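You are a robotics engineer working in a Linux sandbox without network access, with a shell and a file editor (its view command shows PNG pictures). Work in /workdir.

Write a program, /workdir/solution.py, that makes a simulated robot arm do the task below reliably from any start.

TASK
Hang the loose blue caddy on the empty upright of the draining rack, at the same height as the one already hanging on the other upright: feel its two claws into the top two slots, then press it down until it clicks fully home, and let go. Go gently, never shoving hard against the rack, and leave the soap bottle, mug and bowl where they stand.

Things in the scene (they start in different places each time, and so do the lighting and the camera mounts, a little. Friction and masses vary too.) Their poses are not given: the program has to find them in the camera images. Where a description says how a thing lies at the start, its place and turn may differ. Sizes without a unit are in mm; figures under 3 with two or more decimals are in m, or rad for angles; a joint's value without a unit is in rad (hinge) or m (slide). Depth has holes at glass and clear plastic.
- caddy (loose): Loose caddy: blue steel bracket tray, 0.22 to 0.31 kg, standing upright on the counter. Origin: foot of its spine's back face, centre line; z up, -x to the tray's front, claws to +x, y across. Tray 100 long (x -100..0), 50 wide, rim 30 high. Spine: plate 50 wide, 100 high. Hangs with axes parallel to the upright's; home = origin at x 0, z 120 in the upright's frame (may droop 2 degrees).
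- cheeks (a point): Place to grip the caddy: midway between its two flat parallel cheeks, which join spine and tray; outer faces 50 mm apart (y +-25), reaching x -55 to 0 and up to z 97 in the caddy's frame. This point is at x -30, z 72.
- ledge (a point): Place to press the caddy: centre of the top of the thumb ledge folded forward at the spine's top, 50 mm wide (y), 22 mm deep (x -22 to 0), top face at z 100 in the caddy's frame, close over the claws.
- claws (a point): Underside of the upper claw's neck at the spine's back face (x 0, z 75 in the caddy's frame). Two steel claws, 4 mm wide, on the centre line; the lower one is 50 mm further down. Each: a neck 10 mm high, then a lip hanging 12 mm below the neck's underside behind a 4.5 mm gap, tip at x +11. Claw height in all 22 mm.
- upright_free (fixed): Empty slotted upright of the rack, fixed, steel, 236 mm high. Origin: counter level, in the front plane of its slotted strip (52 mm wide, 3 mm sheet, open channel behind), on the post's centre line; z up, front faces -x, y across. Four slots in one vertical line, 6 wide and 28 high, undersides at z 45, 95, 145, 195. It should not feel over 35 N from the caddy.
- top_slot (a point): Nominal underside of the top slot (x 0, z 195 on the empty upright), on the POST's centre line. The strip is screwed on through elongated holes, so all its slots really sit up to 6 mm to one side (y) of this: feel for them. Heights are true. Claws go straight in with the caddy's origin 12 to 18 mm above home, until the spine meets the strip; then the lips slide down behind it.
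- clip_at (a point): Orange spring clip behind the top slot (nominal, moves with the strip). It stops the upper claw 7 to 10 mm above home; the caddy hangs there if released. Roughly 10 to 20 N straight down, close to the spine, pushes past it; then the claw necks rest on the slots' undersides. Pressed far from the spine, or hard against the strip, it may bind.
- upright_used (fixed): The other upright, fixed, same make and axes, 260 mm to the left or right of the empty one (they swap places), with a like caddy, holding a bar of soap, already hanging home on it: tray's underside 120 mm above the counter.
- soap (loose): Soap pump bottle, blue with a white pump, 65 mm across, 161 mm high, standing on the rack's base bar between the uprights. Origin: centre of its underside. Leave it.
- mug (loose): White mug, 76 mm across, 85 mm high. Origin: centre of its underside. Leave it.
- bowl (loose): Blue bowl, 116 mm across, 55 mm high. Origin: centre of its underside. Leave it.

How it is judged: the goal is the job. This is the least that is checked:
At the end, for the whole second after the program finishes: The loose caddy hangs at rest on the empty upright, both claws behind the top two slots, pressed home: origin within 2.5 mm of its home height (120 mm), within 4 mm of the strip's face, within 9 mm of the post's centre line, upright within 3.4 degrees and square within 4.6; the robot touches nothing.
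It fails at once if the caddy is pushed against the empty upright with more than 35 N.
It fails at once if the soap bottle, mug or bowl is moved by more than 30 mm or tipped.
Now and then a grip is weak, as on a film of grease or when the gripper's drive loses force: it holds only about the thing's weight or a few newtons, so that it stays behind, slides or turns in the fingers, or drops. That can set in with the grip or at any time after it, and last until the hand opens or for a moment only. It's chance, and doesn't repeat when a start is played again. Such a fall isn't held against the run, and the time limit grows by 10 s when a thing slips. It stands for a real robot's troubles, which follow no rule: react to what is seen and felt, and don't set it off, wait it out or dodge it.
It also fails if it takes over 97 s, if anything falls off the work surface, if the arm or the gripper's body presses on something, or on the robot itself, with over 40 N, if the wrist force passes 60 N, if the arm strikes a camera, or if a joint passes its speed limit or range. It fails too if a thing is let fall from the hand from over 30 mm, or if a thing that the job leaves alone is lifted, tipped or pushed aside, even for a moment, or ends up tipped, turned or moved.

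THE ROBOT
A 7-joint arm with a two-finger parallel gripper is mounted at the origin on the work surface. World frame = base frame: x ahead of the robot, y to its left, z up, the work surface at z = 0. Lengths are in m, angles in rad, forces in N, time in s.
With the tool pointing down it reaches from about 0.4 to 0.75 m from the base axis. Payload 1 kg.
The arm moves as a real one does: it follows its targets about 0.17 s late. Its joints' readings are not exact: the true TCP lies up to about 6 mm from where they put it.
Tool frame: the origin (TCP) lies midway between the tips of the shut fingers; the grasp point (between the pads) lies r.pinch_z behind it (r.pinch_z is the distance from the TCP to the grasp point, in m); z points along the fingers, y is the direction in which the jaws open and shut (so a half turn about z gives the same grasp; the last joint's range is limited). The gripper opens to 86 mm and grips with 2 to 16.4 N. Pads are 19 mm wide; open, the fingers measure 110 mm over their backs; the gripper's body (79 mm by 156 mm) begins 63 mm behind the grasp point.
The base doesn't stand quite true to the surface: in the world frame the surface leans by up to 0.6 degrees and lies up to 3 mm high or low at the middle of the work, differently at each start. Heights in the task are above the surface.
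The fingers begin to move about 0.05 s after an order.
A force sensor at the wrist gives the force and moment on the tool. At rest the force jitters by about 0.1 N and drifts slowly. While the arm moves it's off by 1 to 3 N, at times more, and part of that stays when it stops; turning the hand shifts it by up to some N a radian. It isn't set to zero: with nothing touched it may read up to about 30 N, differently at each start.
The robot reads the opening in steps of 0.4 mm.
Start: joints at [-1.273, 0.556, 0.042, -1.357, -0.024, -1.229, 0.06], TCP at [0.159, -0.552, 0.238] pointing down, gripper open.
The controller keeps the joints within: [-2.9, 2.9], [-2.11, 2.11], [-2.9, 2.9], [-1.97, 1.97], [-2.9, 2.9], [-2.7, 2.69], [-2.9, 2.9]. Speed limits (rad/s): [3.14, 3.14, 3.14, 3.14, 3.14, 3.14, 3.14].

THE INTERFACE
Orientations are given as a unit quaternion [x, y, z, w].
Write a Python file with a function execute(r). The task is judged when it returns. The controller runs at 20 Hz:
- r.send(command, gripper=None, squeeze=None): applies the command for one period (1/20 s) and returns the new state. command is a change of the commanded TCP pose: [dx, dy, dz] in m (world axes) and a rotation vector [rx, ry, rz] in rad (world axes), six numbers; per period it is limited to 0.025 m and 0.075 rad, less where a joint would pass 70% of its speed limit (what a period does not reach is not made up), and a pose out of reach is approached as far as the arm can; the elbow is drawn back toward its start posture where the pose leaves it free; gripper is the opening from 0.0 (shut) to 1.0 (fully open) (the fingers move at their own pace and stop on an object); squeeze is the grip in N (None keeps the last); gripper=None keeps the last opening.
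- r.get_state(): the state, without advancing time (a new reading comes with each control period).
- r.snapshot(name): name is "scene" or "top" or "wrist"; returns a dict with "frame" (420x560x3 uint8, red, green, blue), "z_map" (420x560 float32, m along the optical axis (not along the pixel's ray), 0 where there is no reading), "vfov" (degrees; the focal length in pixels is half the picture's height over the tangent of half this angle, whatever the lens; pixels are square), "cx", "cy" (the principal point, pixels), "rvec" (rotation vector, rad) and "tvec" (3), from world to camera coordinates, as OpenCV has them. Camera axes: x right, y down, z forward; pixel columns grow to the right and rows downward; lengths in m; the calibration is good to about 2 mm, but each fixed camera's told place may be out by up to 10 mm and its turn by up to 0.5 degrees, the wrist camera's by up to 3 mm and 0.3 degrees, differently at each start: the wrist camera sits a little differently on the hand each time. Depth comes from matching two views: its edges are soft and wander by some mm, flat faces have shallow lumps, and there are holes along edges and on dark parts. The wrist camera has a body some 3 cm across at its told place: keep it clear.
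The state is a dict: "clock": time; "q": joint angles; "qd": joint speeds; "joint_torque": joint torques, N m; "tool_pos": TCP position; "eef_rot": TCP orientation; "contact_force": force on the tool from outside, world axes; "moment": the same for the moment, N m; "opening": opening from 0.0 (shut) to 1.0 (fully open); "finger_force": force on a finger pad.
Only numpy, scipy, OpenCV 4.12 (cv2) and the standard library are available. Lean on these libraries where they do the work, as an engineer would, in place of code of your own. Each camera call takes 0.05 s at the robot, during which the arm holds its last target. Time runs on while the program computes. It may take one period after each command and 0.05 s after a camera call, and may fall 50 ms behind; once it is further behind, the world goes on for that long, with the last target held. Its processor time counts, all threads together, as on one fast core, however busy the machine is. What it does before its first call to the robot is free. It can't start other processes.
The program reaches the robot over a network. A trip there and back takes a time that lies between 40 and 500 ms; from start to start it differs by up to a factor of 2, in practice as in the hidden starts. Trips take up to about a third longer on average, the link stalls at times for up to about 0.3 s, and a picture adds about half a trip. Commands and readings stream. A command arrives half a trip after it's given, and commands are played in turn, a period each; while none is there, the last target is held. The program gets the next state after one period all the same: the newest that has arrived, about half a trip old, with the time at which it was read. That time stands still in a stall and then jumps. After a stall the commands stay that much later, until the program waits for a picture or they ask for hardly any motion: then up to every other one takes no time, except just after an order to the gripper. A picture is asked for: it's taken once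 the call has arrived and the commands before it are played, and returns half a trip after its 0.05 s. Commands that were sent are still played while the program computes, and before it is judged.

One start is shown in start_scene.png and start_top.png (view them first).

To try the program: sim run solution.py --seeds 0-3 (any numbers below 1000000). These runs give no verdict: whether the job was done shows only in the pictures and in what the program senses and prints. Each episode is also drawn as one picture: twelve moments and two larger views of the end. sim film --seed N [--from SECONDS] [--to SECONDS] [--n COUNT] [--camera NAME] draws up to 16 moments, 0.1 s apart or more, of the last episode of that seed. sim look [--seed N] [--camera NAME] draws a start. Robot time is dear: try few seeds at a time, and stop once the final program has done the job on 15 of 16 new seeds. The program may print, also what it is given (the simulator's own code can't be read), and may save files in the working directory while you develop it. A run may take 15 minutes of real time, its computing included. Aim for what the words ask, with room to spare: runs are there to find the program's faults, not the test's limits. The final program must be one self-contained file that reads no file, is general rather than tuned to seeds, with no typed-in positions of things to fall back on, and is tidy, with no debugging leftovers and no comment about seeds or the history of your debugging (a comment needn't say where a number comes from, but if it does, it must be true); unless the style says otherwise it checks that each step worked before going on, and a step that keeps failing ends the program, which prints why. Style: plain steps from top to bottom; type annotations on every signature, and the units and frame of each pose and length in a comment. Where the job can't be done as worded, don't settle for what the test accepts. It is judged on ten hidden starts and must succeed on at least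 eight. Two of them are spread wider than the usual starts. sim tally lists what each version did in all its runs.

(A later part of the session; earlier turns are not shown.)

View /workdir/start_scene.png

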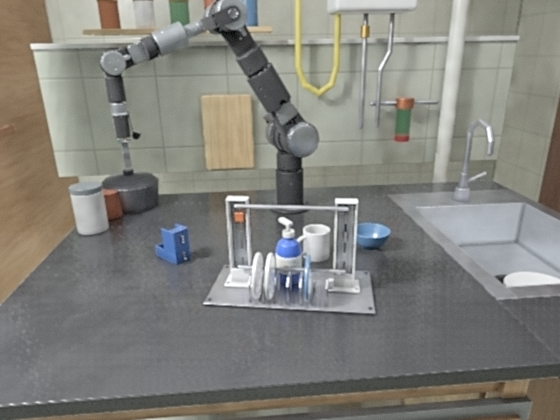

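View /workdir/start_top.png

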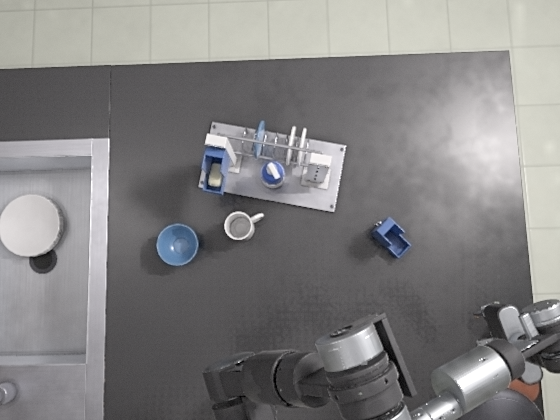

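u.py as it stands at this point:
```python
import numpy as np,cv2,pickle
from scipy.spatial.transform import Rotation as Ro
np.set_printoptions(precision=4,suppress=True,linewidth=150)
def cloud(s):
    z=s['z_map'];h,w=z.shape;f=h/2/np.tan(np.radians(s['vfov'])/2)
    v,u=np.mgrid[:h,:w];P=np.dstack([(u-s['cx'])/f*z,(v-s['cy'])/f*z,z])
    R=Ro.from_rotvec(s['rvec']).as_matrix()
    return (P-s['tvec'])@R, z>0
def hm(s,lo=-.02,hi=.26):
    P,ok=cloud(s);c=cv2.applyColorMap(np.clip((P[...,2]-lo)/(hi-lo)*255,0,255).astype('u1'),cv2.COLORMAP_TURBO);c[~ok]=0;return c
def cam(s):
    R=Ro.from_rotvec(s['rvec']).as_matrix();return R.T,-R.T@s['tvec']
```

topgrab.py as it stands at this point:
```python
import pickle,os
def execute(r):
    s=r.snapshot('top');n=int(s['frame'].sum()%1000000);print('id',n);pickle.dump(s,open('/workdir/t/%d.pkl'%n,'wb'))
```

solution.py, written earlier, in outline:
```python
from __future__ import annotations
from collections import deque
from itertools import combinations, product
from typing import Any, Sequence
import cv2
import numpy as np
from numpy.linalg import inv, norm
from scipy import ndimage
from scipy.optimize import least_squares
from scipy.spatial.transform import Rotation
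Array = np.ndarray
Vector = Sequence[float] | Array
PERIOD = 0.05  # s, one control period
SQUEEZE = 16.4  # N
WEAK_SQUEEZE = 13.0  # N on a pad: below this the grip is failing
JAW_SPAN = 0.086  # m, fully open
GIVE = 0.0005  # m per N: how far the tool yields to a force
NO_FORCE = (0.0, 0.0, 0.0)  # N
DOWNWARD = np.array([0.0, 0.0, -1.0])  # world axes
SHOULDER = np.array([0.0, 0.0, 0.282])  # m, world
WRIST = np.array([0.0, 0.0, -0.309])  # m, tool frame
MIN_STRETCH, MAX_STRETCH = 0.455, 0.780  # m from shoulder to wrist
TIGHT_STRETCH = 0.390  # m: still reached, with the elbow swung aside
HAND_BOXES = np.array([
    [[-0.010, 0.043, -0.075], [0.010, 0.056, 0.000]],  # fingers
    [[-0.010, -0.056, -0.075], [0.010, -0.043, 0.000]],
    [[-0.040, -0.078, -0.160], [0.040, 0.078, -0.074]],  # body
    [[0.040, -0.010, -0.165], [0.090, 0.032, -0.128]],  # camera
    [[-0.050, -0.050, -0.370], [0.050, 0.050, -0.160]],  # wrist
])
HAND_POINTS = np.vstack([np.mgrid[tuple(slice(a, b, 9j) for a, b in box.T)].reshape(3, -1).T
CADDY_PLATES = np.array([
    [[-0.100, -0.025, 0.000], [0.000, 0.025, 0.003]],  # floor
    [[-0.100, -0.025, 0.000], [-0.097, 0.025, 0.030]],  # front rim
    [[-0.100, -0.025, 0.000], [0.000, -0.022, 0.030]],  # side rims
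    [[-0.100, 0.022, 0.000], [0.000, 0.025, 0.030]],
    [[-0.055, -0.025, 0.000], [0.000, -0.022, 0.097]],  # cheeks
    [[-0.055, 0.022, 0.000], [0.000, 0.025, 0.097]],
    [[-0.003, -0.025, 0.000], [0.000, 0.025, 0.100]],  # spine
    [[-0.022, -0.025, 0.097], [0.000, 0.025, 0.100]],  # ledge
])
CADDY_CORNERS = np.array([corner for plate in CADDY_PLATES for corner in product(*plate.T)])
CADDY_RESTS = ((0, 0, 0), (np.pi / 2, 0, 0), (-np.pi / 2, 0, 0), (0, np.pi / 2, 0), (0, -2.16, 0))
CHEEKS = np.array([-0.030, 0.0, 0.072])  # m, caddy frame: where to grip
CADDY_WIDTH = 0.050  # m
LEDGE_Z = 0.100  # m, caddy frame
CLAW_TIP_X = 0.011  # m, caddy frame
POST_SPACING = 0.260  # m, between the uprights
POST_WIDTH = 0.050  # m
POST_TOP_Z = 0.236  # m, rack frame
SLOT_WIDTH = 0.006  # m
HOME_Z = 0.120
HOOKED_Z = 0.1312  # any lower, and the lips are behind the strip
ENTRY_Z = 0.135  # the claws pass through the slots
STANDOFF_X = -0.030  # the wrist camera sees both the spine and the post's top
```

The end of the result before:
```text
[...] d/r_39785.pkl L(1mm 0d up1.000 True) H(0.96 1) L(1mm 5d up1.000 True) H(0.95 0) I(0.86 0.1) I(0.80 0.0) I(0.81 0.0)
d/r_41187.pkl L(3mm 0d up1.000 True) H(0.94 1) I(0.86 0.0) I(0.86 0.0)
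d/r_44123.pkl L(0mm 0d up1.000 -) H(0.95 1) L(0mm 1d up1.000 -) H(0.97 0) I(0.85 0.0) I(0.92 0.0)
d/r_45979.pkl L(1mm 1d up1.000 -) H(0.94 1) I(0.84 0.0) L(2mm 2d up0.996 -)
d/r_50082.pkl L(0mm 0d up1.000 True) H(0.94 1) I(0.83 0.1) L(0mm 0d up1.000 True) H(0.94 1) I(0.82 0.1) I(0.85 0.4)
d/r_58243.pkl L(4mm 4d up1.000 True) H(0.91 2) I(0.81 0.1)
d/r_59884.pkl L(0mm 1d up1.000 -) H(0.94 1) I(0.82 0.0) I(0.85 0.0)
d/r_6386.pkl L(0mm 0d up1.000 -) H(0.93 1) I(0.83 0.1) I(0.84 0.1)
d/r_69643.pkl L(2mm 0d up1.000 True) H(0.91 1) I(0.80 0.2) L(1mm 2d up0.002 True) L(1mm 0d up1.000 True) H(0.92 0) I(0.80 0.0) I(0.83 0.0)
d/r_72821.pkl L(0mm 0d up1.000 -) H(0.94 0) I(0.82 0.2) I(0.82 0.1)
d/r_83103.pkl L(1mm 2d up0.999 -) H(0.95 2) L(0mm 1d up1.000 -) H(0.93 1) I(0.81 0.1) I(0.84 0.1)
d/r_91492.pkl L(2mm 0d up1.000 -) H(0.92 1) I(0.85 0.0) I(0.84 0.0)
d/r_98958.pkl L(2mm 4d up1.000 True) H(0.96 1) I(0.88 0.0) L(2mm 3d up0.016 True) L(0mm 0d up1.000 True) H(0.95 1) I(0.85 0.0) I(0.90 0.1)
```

```bash
cd /workdir; cat > e.py <<'E'
from u import *
import solution as So
from solution import *
f0=So.fit_caddy
def ff(*a):
    c,s=f0(*a);print('   ',np.round(c[2,:3],2),round(yaw_of(c),2),round(s,2),a[2].sum());return c,s
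So.fit_caddy=ff
class A:
    target=hand_down()
    def travel(s,g):pass
    def look(s):return s.shot
for n in (16872,27927,69643,98958):
    D=pickle.load(open(f'd/r_{n}.pkl','rb'));c=[c for c in D['calls'] if c[0]=='locate_caddy'][1];a=A();a.shot=Shot(D['shots'][c[1]][1])
    print(n,c[2][0][2,:3],yaw_of(c[2][0]));locate_caddy(a,D['shots'][c[1]][2]['tool_pos']);print();locate_caddy(a,[c[2] for c in D['calls'] if c[0]=='search_from_top'][0])
E
python3 e.py
```

```text
16872 [-0.0062  1.     -0.0018] 2.53602453152669
    [0.01 1.   0.  ] -0.84 0.96 5012
    [0.02 1.   0.  ] -0.83 0.96 5012
    [ 0.01 -1.   -0.01] -0.47 0.95 5012

    [-0.  1. -0.] 2.54 0.94 7324
    [-0.  1. -0.] 2.56 0.94 7324
    [-0.  1. -0.] 2.49 0.93 7324
27927 [ 0.0101 -0.9999  0.0077] -2.427782161168028
    [ 0.   -1.   -0.04] -2.48 0.93 6710
    [ 0.   -1.   -0.03] -2.51 0.93 6710
    [ 0.03 -1.   -0.01] -2.48 0.92 6710

    [ 0.01 -1.    0.01] -2.48 0.92 6793
    [ 0.01 -1.    0.01] -2.46 0.92 6793
    [ 0.01 -1.    0.01] -2.49 0.92 6793
69643 [ 0.0071 -1.     -0.0016] -2.3183023603871975
    [ 0. -1.  0.] -2.28 0.91 6726
    [ 0. -1.  0.] -2.26 0.91 6726
    [ 0. -1.  0.] -2.29 0.91 6726

    [ 0. -1.  0.] -2.28 0.91 6726
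    [ 0. -1.  0.] -2.26 0.91 6726
    [ 0. -1.  0.] -2.29 0.91 6726
98958 [ 0.0026 -0.9995 -0.0307] -1.8807977883955906
    [ 0.   -1.    0.02] -1.89 0.94 6845
    [ 0.   -1.    0.02] -1.88 0.94 6845
    [ 0.   -1.    0.02] -1.89 0.93 6845

    [ 0.   -1.    0.02] -1.89 0.94 6845
    [ 0.   -1.    0.02] -1.88 0.94 6845
    [ 0.   -1.    0.02] -1.89 0.93 6845
```

```bash
cd /workdir; sim run topgrab.py --seeds 216-218 | grep -E "id|seed"; sim run topgrab.py --seeds 221-224 | grep -E " id|^seed"; sim run topgrab.py --seeds 229-231 | grep -E " id|^seed"
```

```bash
cd /workdir; sim run dbg.py --seeds 100
```

```text
seed 216: ran (1.5 s)
    id 930134
seed 217: ran (1.44 s)
    id 165911
seed 218: ran (1.47 s)
    id 611538
seed 221: ran (1.44 s)
    id 95368
seed 222: ran (1.46 s)
    id 285973
seed 223: ran (1.52 s)
    id 354934
seed 224: ran (1.47 s)
    id 444159
seed 229: ran (1.49 s)
    id 79117
seed 230: ran (1.46 s)
    id 528061
seed 231: ran (1.48 s)
    id 156156
```

```text
seed 100: ran (46.53 s, 0.69 s of it while the program computed)
  peaks (forces smoothed over 0.04 s; joint_speed as a share of its limit): {'wrist_N': 16.34, 'joint_speed': 0.38}
  printed:
      [6.9] locate_slots done (array([ 0.532, -0.062,  0.001]), -0.211, -0.0012)
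      [10.0] locate_caddy done (array([ 0.47 , -0.439,  0.001]), 2.47, array([-0.01, -0.  ,  1.  ]))
      [17.5] inhand [ 0.4  0.7 11.3] [-0.11  0.36 -0.05]
      [17.5] pick done 
      [25.8] carry done 
      [27.7] onrack None
      [27.8] inhand [ 0.1  0.2 11.7] [0.36 0.49 0.2 ]
      [34.9] onrack 0.126308391944206
      [34.9] hook_on done 
      [37.5] onrack 0.12629485975537028
      [44.3] onrack 0.1195819565211487
    Pressed with 14 N: -0.4 mm from home.
      [44.3] press_home done 
    The caddy hangs home.
    id 89052
seed 100 drawn, picture: /workdir/pics/film_96_100.png
1 run
```

```bash
cd /workdir; for s in 217 223 230 222; do sim run dbg.py --seeds $s | grep -v -E "onrack|inhand|1 run"; done
```

```text
seed 217: ran (38.5 s, 0.64 s of it while the program computed)
  peaks (forces smoothed over 0.04 s; joint_speed as a share of its limit): {'wrist_N': 16.98, 'joint_speed': 0.37}
  printed:
      [7.2] locate_slots done (array([ 0.627,  0.089, -0.   ]), 0.072, -0.0029)
      [9.8] locate_caddy done (array([ 0.375, -0.268,  0.003]), 0.25, array([-0., -0.,  1.]))
      [14.6] pick done 
      [18.6] carry done 
      [27.2] hook_on done 
    Pressed with 14 N: -0.4 mm from home.
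      [36.3] press_home done 
    The caddy hangs home.
    id 65911
seed 217 drawn, picture: /workdir/pics/film_97_217.png
seed 223: ran (43.35 s, 0.8 s of it while the program computed)
  peaks (forces smoothed over 0.04 s; joint_speed as a share of its limit): {'wrist_N': 16.74, 'joint_speed': 0.41}
  printed:
      [8.2] locate_slots done (array([ 0.574,  0.051, -0.002]), -0.082, -0.0005)
      [10.9] locate_caddy done (array([ 0.327, -0.286, -0.003]), -1.91, array([-0.  ,  0.01,  1.  ]))
      [16.5] pick done 
      [21.4] carry done 
      [32.3] hook_on done 
    Pressed with 14 N: -0.4 mm from home.
      [41.0] press_home done 
    The caddy hangs home.
    id 54934
seed 223 drawn, picture: /workdir/pics/film_98_223.png
seed 230: ran (44.48 s, 0.68 s of it while the program computed)
  peaks (forces smoothed over 0.04 s; joint_speed as a share of its limit): {'wrist_N': 15.78, 'joint_speed': 0.45}
  printed:
      [7.3] locate_slots done (array([0.465, 0.229, 0.   ]), 0.225, 0.001)
      [11.1] locate_caddy done (array([ 0.421, -0.365, -0.001]), -1.95, array([-0.01,  0.01,  1.  ]))
      [16.7] pick done 
      [23.6] carry done 
      [33.7] hook_on done 
    Pressed with 14 N: -0.6 mm from home.
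      [42.3] press_home done 
    The caddy hangs home.
    id 28061
seed 230 drawn, picture: /workdir/pics/film_99_230.png
seed 222: ran (35.4 s, 0.6 s of it while the program computed)
  peaks (forces smoothed over 0.04 s; joint_speed as a share of its limit): {'wrist_N': 16.29, 'joint_speed': 0.33}
  printed:
      [7.0] locate_slots done (array([ 0.71 , -0.061,  0.001]), 0.155, 0.0048)
      [8.6] locate_caddy done (array([ 0.622, -0.189,  0.002]), 0.49, array([-0.  , -0.01,  1.  ]))
      [13.3] pick done 
      [15.8] carry done 
      [24.9] hook_on done 
    Pressed with 14 N: -0.6 mm from home.
      [33.2] press_home done 
    The caddy hangs home.
    id 85973
seed 222 drawn, picture: /workdir/pics/film_100_222.png
```

```bash
cd /workdir; awk 'length>100' solution.py; md5sum solution.py; for s in 300-303 304-307; do sim run solution.py --seeds $s; done
```

```text
2648cfb0ff068f65f9afb3f5742f0ef9  solution.py
seed 300: ran (45.01 s, 0.55 s of it while the program computed)
  peaks (forces smoothed over 0.04 s; joint_speed as a share of its limit): {'wrist_N': 16.64, 'joint_speed': 0.33}
  printed:
    Pressed with 14 N: -0.5 mm from home.
    The caddy hangs home.
seed 301: ran (42.48 s, 0.54 s of it while the program computed)
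  peaks (forces smoothed over 0.04 s; joint_speed as a share of its limit): {'wrist_N': 16.35, 'joint_speed': 0.4}
  printed:
    Pressed with 14 N: -0.4 mm from home.
    The caddy hangs home.
seed 302: ran (40.33 s, 0.27 s of it while the program computed)
  peaks (forces smoothed over 0.04 s; joint_speed as a share of its limit): {'wrist_N': 16.69, 'joint_speed': 0.35}
  printed:
    Pressed with 14 N: -0.4 mm from home.
    The caddy hangs home.
seed 303: ran (50.98 s, 0.56 s of it while the program computed)
  peaks (forces smoothed over 0.04 s; joint_speed as a share of its limit): {'wrist_N': 16.75, 'joint_speed': 0.38}
  printed:
    Pressed with 14 N: -0.5 mm from home.
    The caddy hangs home.
seed 300 drawn, picture: /workdir/pics/film_104_300.png
seed 301 drawn, picture: /workdir/pics/film_104_301.png
seed 302 drawn, picture: /workdir/pics/film_104_302.png
seed 303 drawn, picture: /workdir/pics/film_104_303.png
4 run
seed 304: ran (39.78 s, 0.89 s of it while the program computed)
  peaks (forces smoothed over 0.04 s; joint_speed as a share of its limit): {'wrist_N': 15.75, 'joint_speed': 0.32}
  printed:
    Pressed with 14 N: -0.6 mm from home.
    The caddy hangs home.
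seed 305: ran (44.36 s, 0.78 s of it while the program computed)
  peaks (forces smoothed over 0.04 s; joint_speed as a share of its limit): {'wrist_N': 16.98, 'joint_speed': 0.36}
  printed:
    Pressed with 14 N: -0.5 mm from home.
    The caddy hangs home.
seed 306: ran (43.47 s, 0.53 s of it while the program computed)
  peaks (forces smoothed over 0.04 s; joint_speed as a share of its limit): {'wrist_N': 17.3, 'joint_speed': 0.37}
  printed:
    Pressed with 14 N: -0.4 mm from home.
    The caddy hangs home.
seed 307: ran (42.34 s, 0.47 s of it while the program computed)
  peaks (forces smoothed over 0.04 s; joint_speed as a share of its limit): {'wrist_N': 16.04, 'joint_speed': 0.36}
  printed:
    Pressed with 14 N: -0.5 mm from home.
    The caddy hangs home.
seed 304 drawn, picture: /workdir/pics/film_108_304.png
seed 305 drawn, picture: /workdir/pics/film_108_305.png
seed 306 drawn, picture: /workdir/pics/film_108_306.png
seed 307 drawn, picture: /workdir/pics/film_108_307.png
4 run
```

```bash
cd /workdir; for s in 308-311 312-315; do sim run solution.py --seeds $s; done; python3 -c "
import cv2,glob,numpy as np
for o,rg in(('m.png',range(300,308)),('m2.png',range(308,316))):
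    I=[cv2.imread(glob.glob(f'pics/film_*_{s}.png')[0])[675:] for s in rg]
    I=[cv2.resize(i,None,fx=.8,fy=.8,interpolation=cv2.INTER_AREA) for i in I]
    cv2.imwrite(o,np.vstack([np.hstack(I[i:i+2]) for i in range(0,8,2)]))"; sim tally solution.py
```

View /workdir/m.png

View /workdir/m2.png

```text
seed 308: ran (40.9 s, 0.12 s of it while the program computed)
  peaks (forces smoothed over 0.04 s; joint_speed as a share of its limit): {'wrist_N': 15.21, 'joint_speed': 0.35}
  printed:
    Pressed with 14 N: -0.4 mm from home.
    The caddy hangs home.
seed 309: ran (52.38 s, 0.87 s of it while the program computed)
  peaks (forces smoothed over 0.04 s; joint_speed as a share of its limit): {'wrist_N': 17.05, 'joint_speed': 0.37}
  printed:
    Slipped: the grip has gone weak.
    Pressed with 14 N: -0.5 mm from home.
    The caddy hangs home.
seed 310: ran (40.33 s, 0.42 s of it while the program computed)
  peaks (forces smoothed over 0.04 s; joint_speed as a share of its limit): {'wrist_N': 17.66, 'joint_speed': 0.29}
  printed:
    Pressed with 14 N: -0.4 mm from home.
    The caddy hangs home.
seed 311: ran (43.62 s, 0.54 s of it while the program computed)
  peaks (forces smoothed over 0.04 s; joint_speed as a share of its limit): {'wrist_N': 17.11, 'joint_speed': 0.34}
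  printed:
    Pressed with 14 N: -0.5 mm from home.
    The caddy hangs home.
seed 308 drawn, picture: /workdir/pics/film_112_308.png
seed 309 drawn, picture: /workdir/pics/film_112_309.png
seed 310 drawn, picture: /workdir/pics/film_112_310.png
seed 311 drawn, picture: /workdir/pics/film_112_311.png
4 run
seed 312: ran (46.67 s, 0.58 s of it while the program computed)
  peaks (forces smoothed over 0.04 s; joint_speed as a share of its limit): {'wrist_N': 16.16, 'joint_speed': 0.38}
  printed:
    Pressed with 14 N: -0.4 mm from home.
    The caddy hangs home.
seed 313: ran (52.63 s, 1.07 s of it while the program computed)
  peaks (forces smoothed over 0.04 s; joint_speed as a share of its limit): {'wrist_N': 16.97, 'joint_speed': 0.39}
  printed:
    Pressed with 14 N: -0.5 mm from home.
    The caddy hangs home.
seed 314: ran (39.94 s, 0.68 s of it while the program computed)
  peaks (forces smoothed over 0.04 s; joint_speed as a share of its limit): {'wrist_N': 16.14, 'joint_speed': 0.33}
  printed:
    Pressed with 14 N: -0.5 mm from home.
    The caddy hangs home.
seed 315: ran (41.5 s, 0.52 s of it while the program computed)
  peaks (forces smoothed over 0.04 s; joint_speed as a share of its limit): {'wrist_N': 15.77, 'joint_speed': 0.35}
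  printed:
    Pressed with 14 N: -0.4 mm from home.
    The caddy hangs home.
seed 312 drawn, picture: /workdir/pics/film_116_312.png
seed 313 drawn, picture: /workdir/pics/film_116_313.png
seed 314 drawn, picture: /workdir/pics/film_116_314.png
seed 315 drawn, picture: /workdir/pics/film_116_315.png
4 run
versions 1-3: 8 runs
version 4, dbg.py: 10 runs, on seeds 0-7; peak wrist force 26 N, highest fall 0 mm, largest shift of a thing to be left alone 0 mm
version 5, drop.py: 6 runs, on seeds 8-13; peak wrist force 5 N, highest fall 150 mm, largest shift of a thing to be left alone 0 mm
version 6, drop.py: 5 runs, on seeds 9-13; peak wrist force 18 N, highest fall 121 mm, largest shift of a thing to be left alone 0 mm
version 7, inj_slot.py: 1 runs, on seeds 20; peak wrist force 16 N, highest fall 0 mm, largest shift of a thing to be left alone 0 mm
version 8, inj_weakcarry.py: 2 runs, on seeds 21,24; peak wrist force 16 N, highest fall 124 mm, largest shift of a thing to be left alone 22 mm
version 9, inj_weakinsert.py: 2 runs, on seeds 22; peak wrist force 17 N, highest fall 0 mm, largest shift of a thing to be left alone 0 mm
version 10, inj_slide.py: 1 runs, on seeds 23; peak wrist force 17 N, highest fall 4 mm, largest shift of a thing to be left alone 0 mm
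version 11, solution.py: 8 runs, on seeds 100-107; peak wrist force 18 N, highest fall 0 mm, largest shift of a thing to be left alone 0 mm
version 12, topgrab.py: 51 runs, on seeds 100,200-239; peak wrist force 2 N, highest fall 0 mm, largest shift of a thing to be left alone 0 mm
version 13, half.py: 1 runs, on seeds 106; peak wrist force 2 N, highest fall 0 mm, largest shift of a thing to be left alone 0 mm
version 14, dbg.py: 5 runs, on seeds 100,217,222-223,230; peak wrist force 17 N, highest fall 0 mm, largest shift of a thing to be left alone 0 mm
version 15, solution.py as it stands: 16 runs, on seeds 300-315; peak wrist force 18 N, highest fall 0 mm, largest shift of a thing to be left alone 0 mm
```

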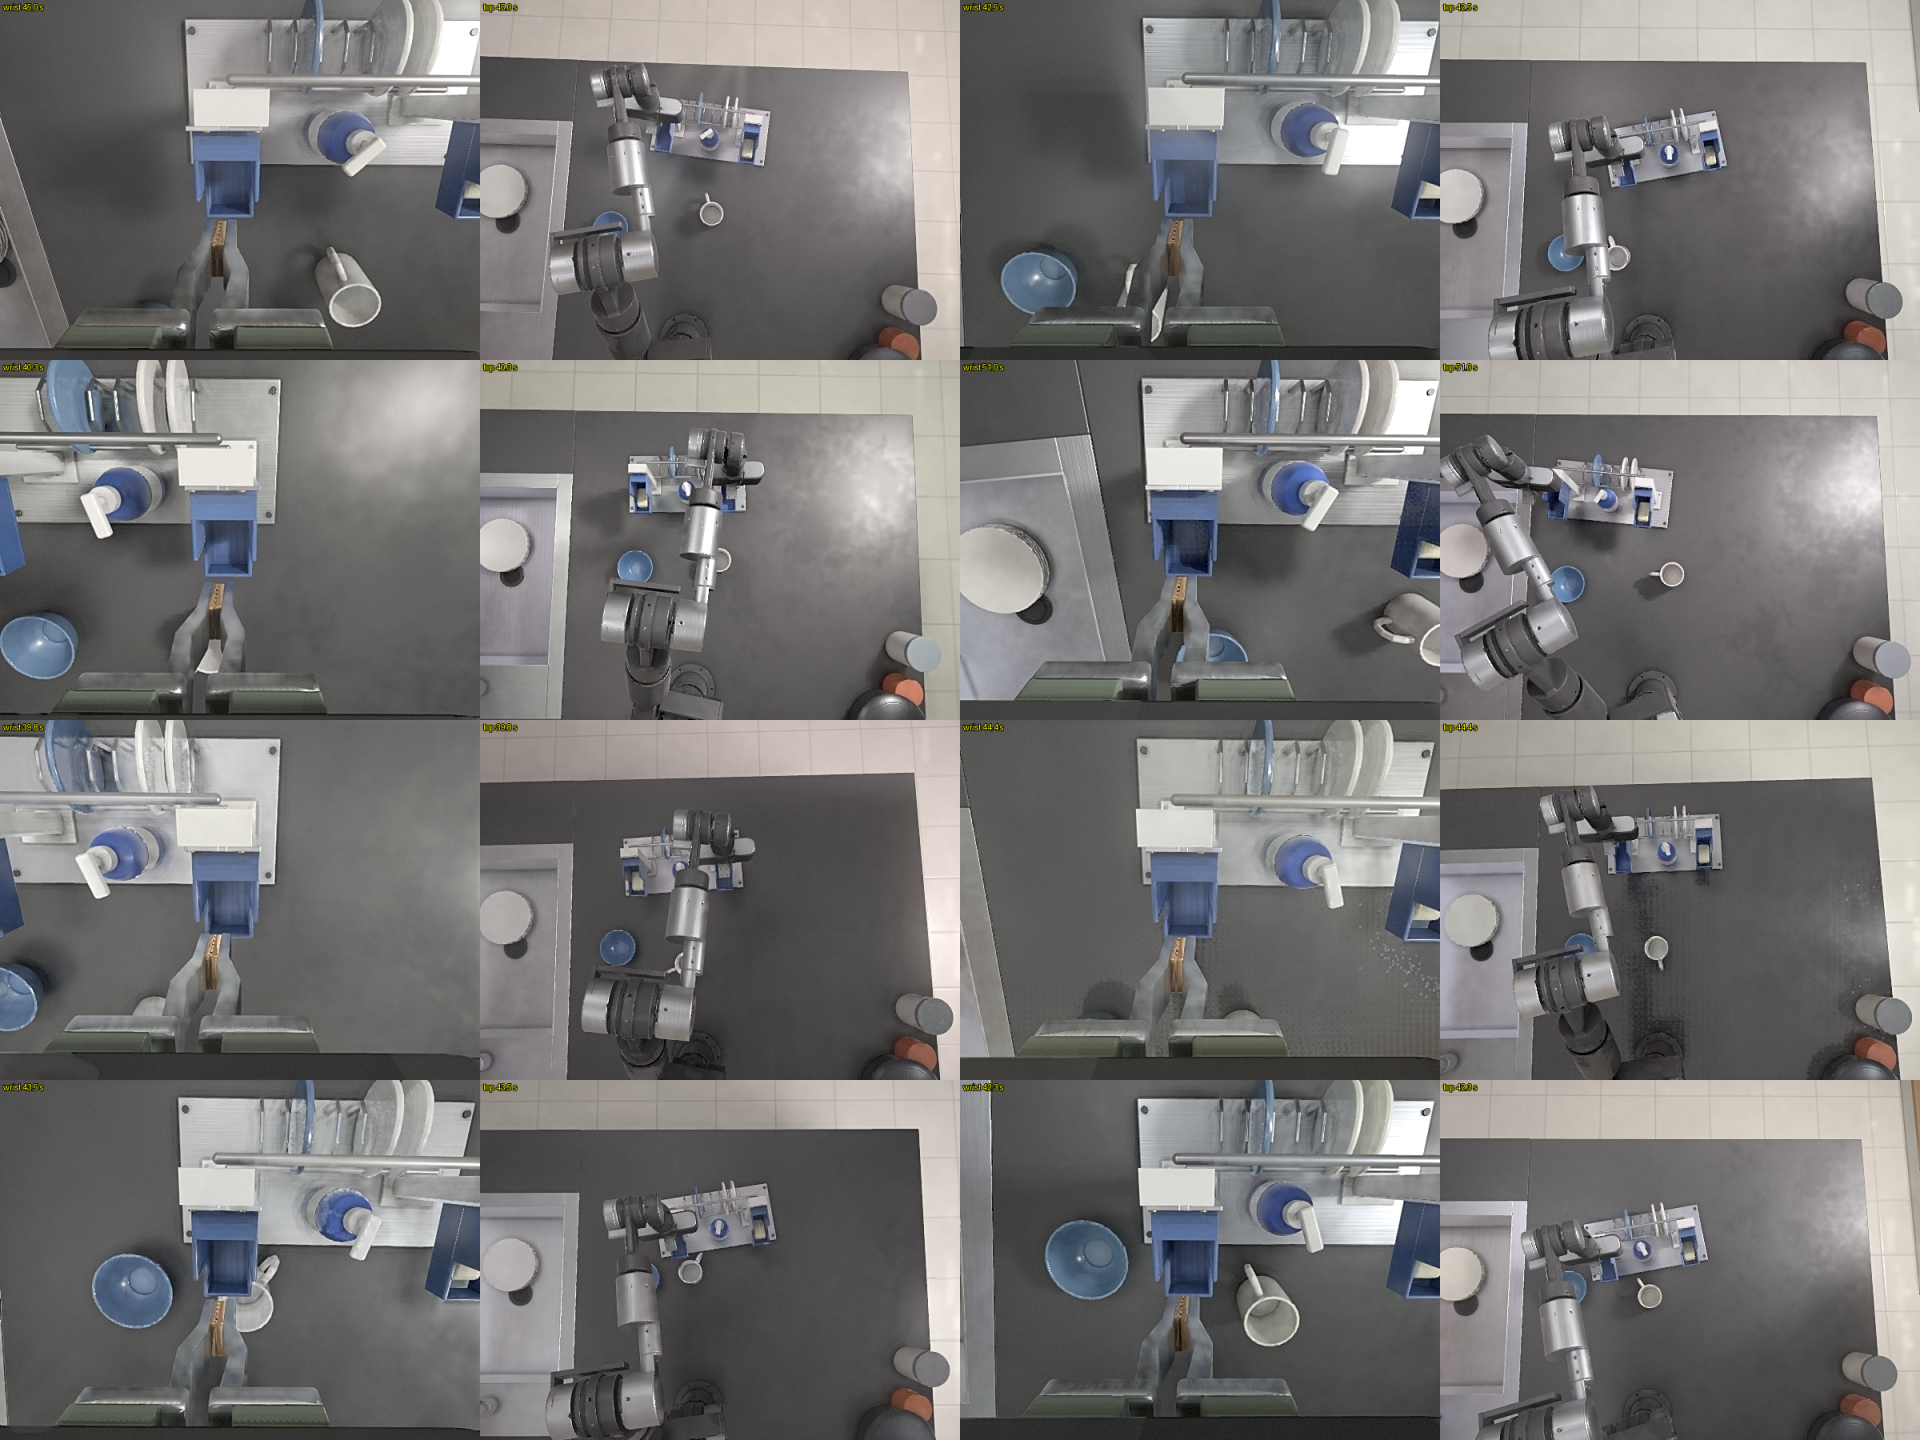

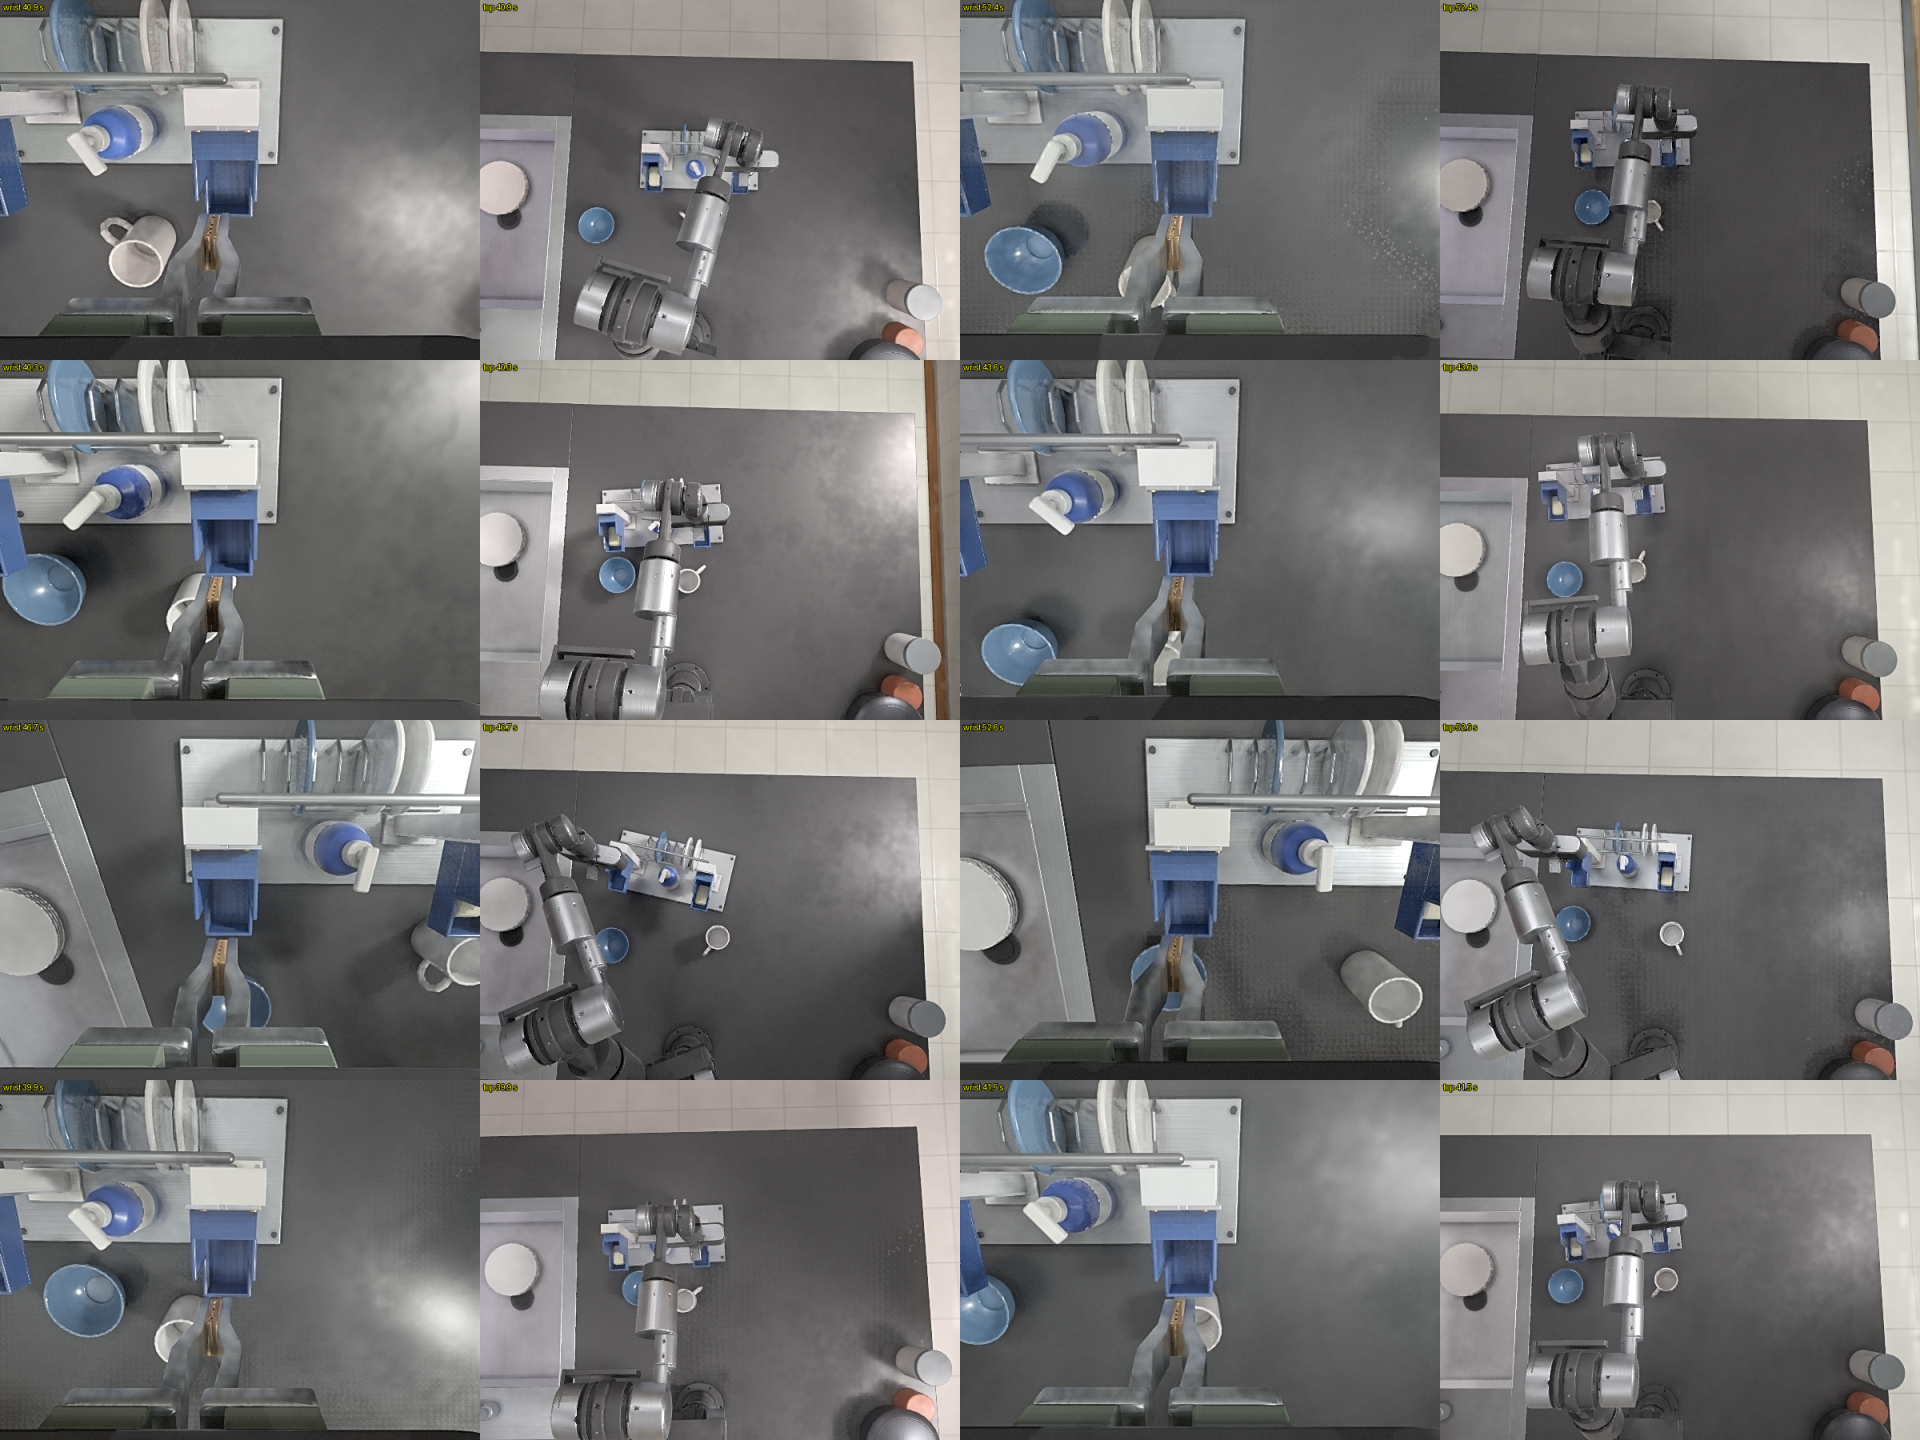

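```bash
cd /workdir; mkdir -p scratch; mv a.py b.py c.py e.py u.py co.py pl.py tr.py sh.py base.py v1.py key.py probe.py dbg.py drop.py half.py topgrab.py inj*.py m.png m2.png d t scratch/; rm -rf __pycache__; md5sum solution.py; ls
```

```text
2648cfb0ff068f65f9afb3f5742f0ef9  solution.py
pics
scratch
solution.py
start_scene.png
start_top.png
```

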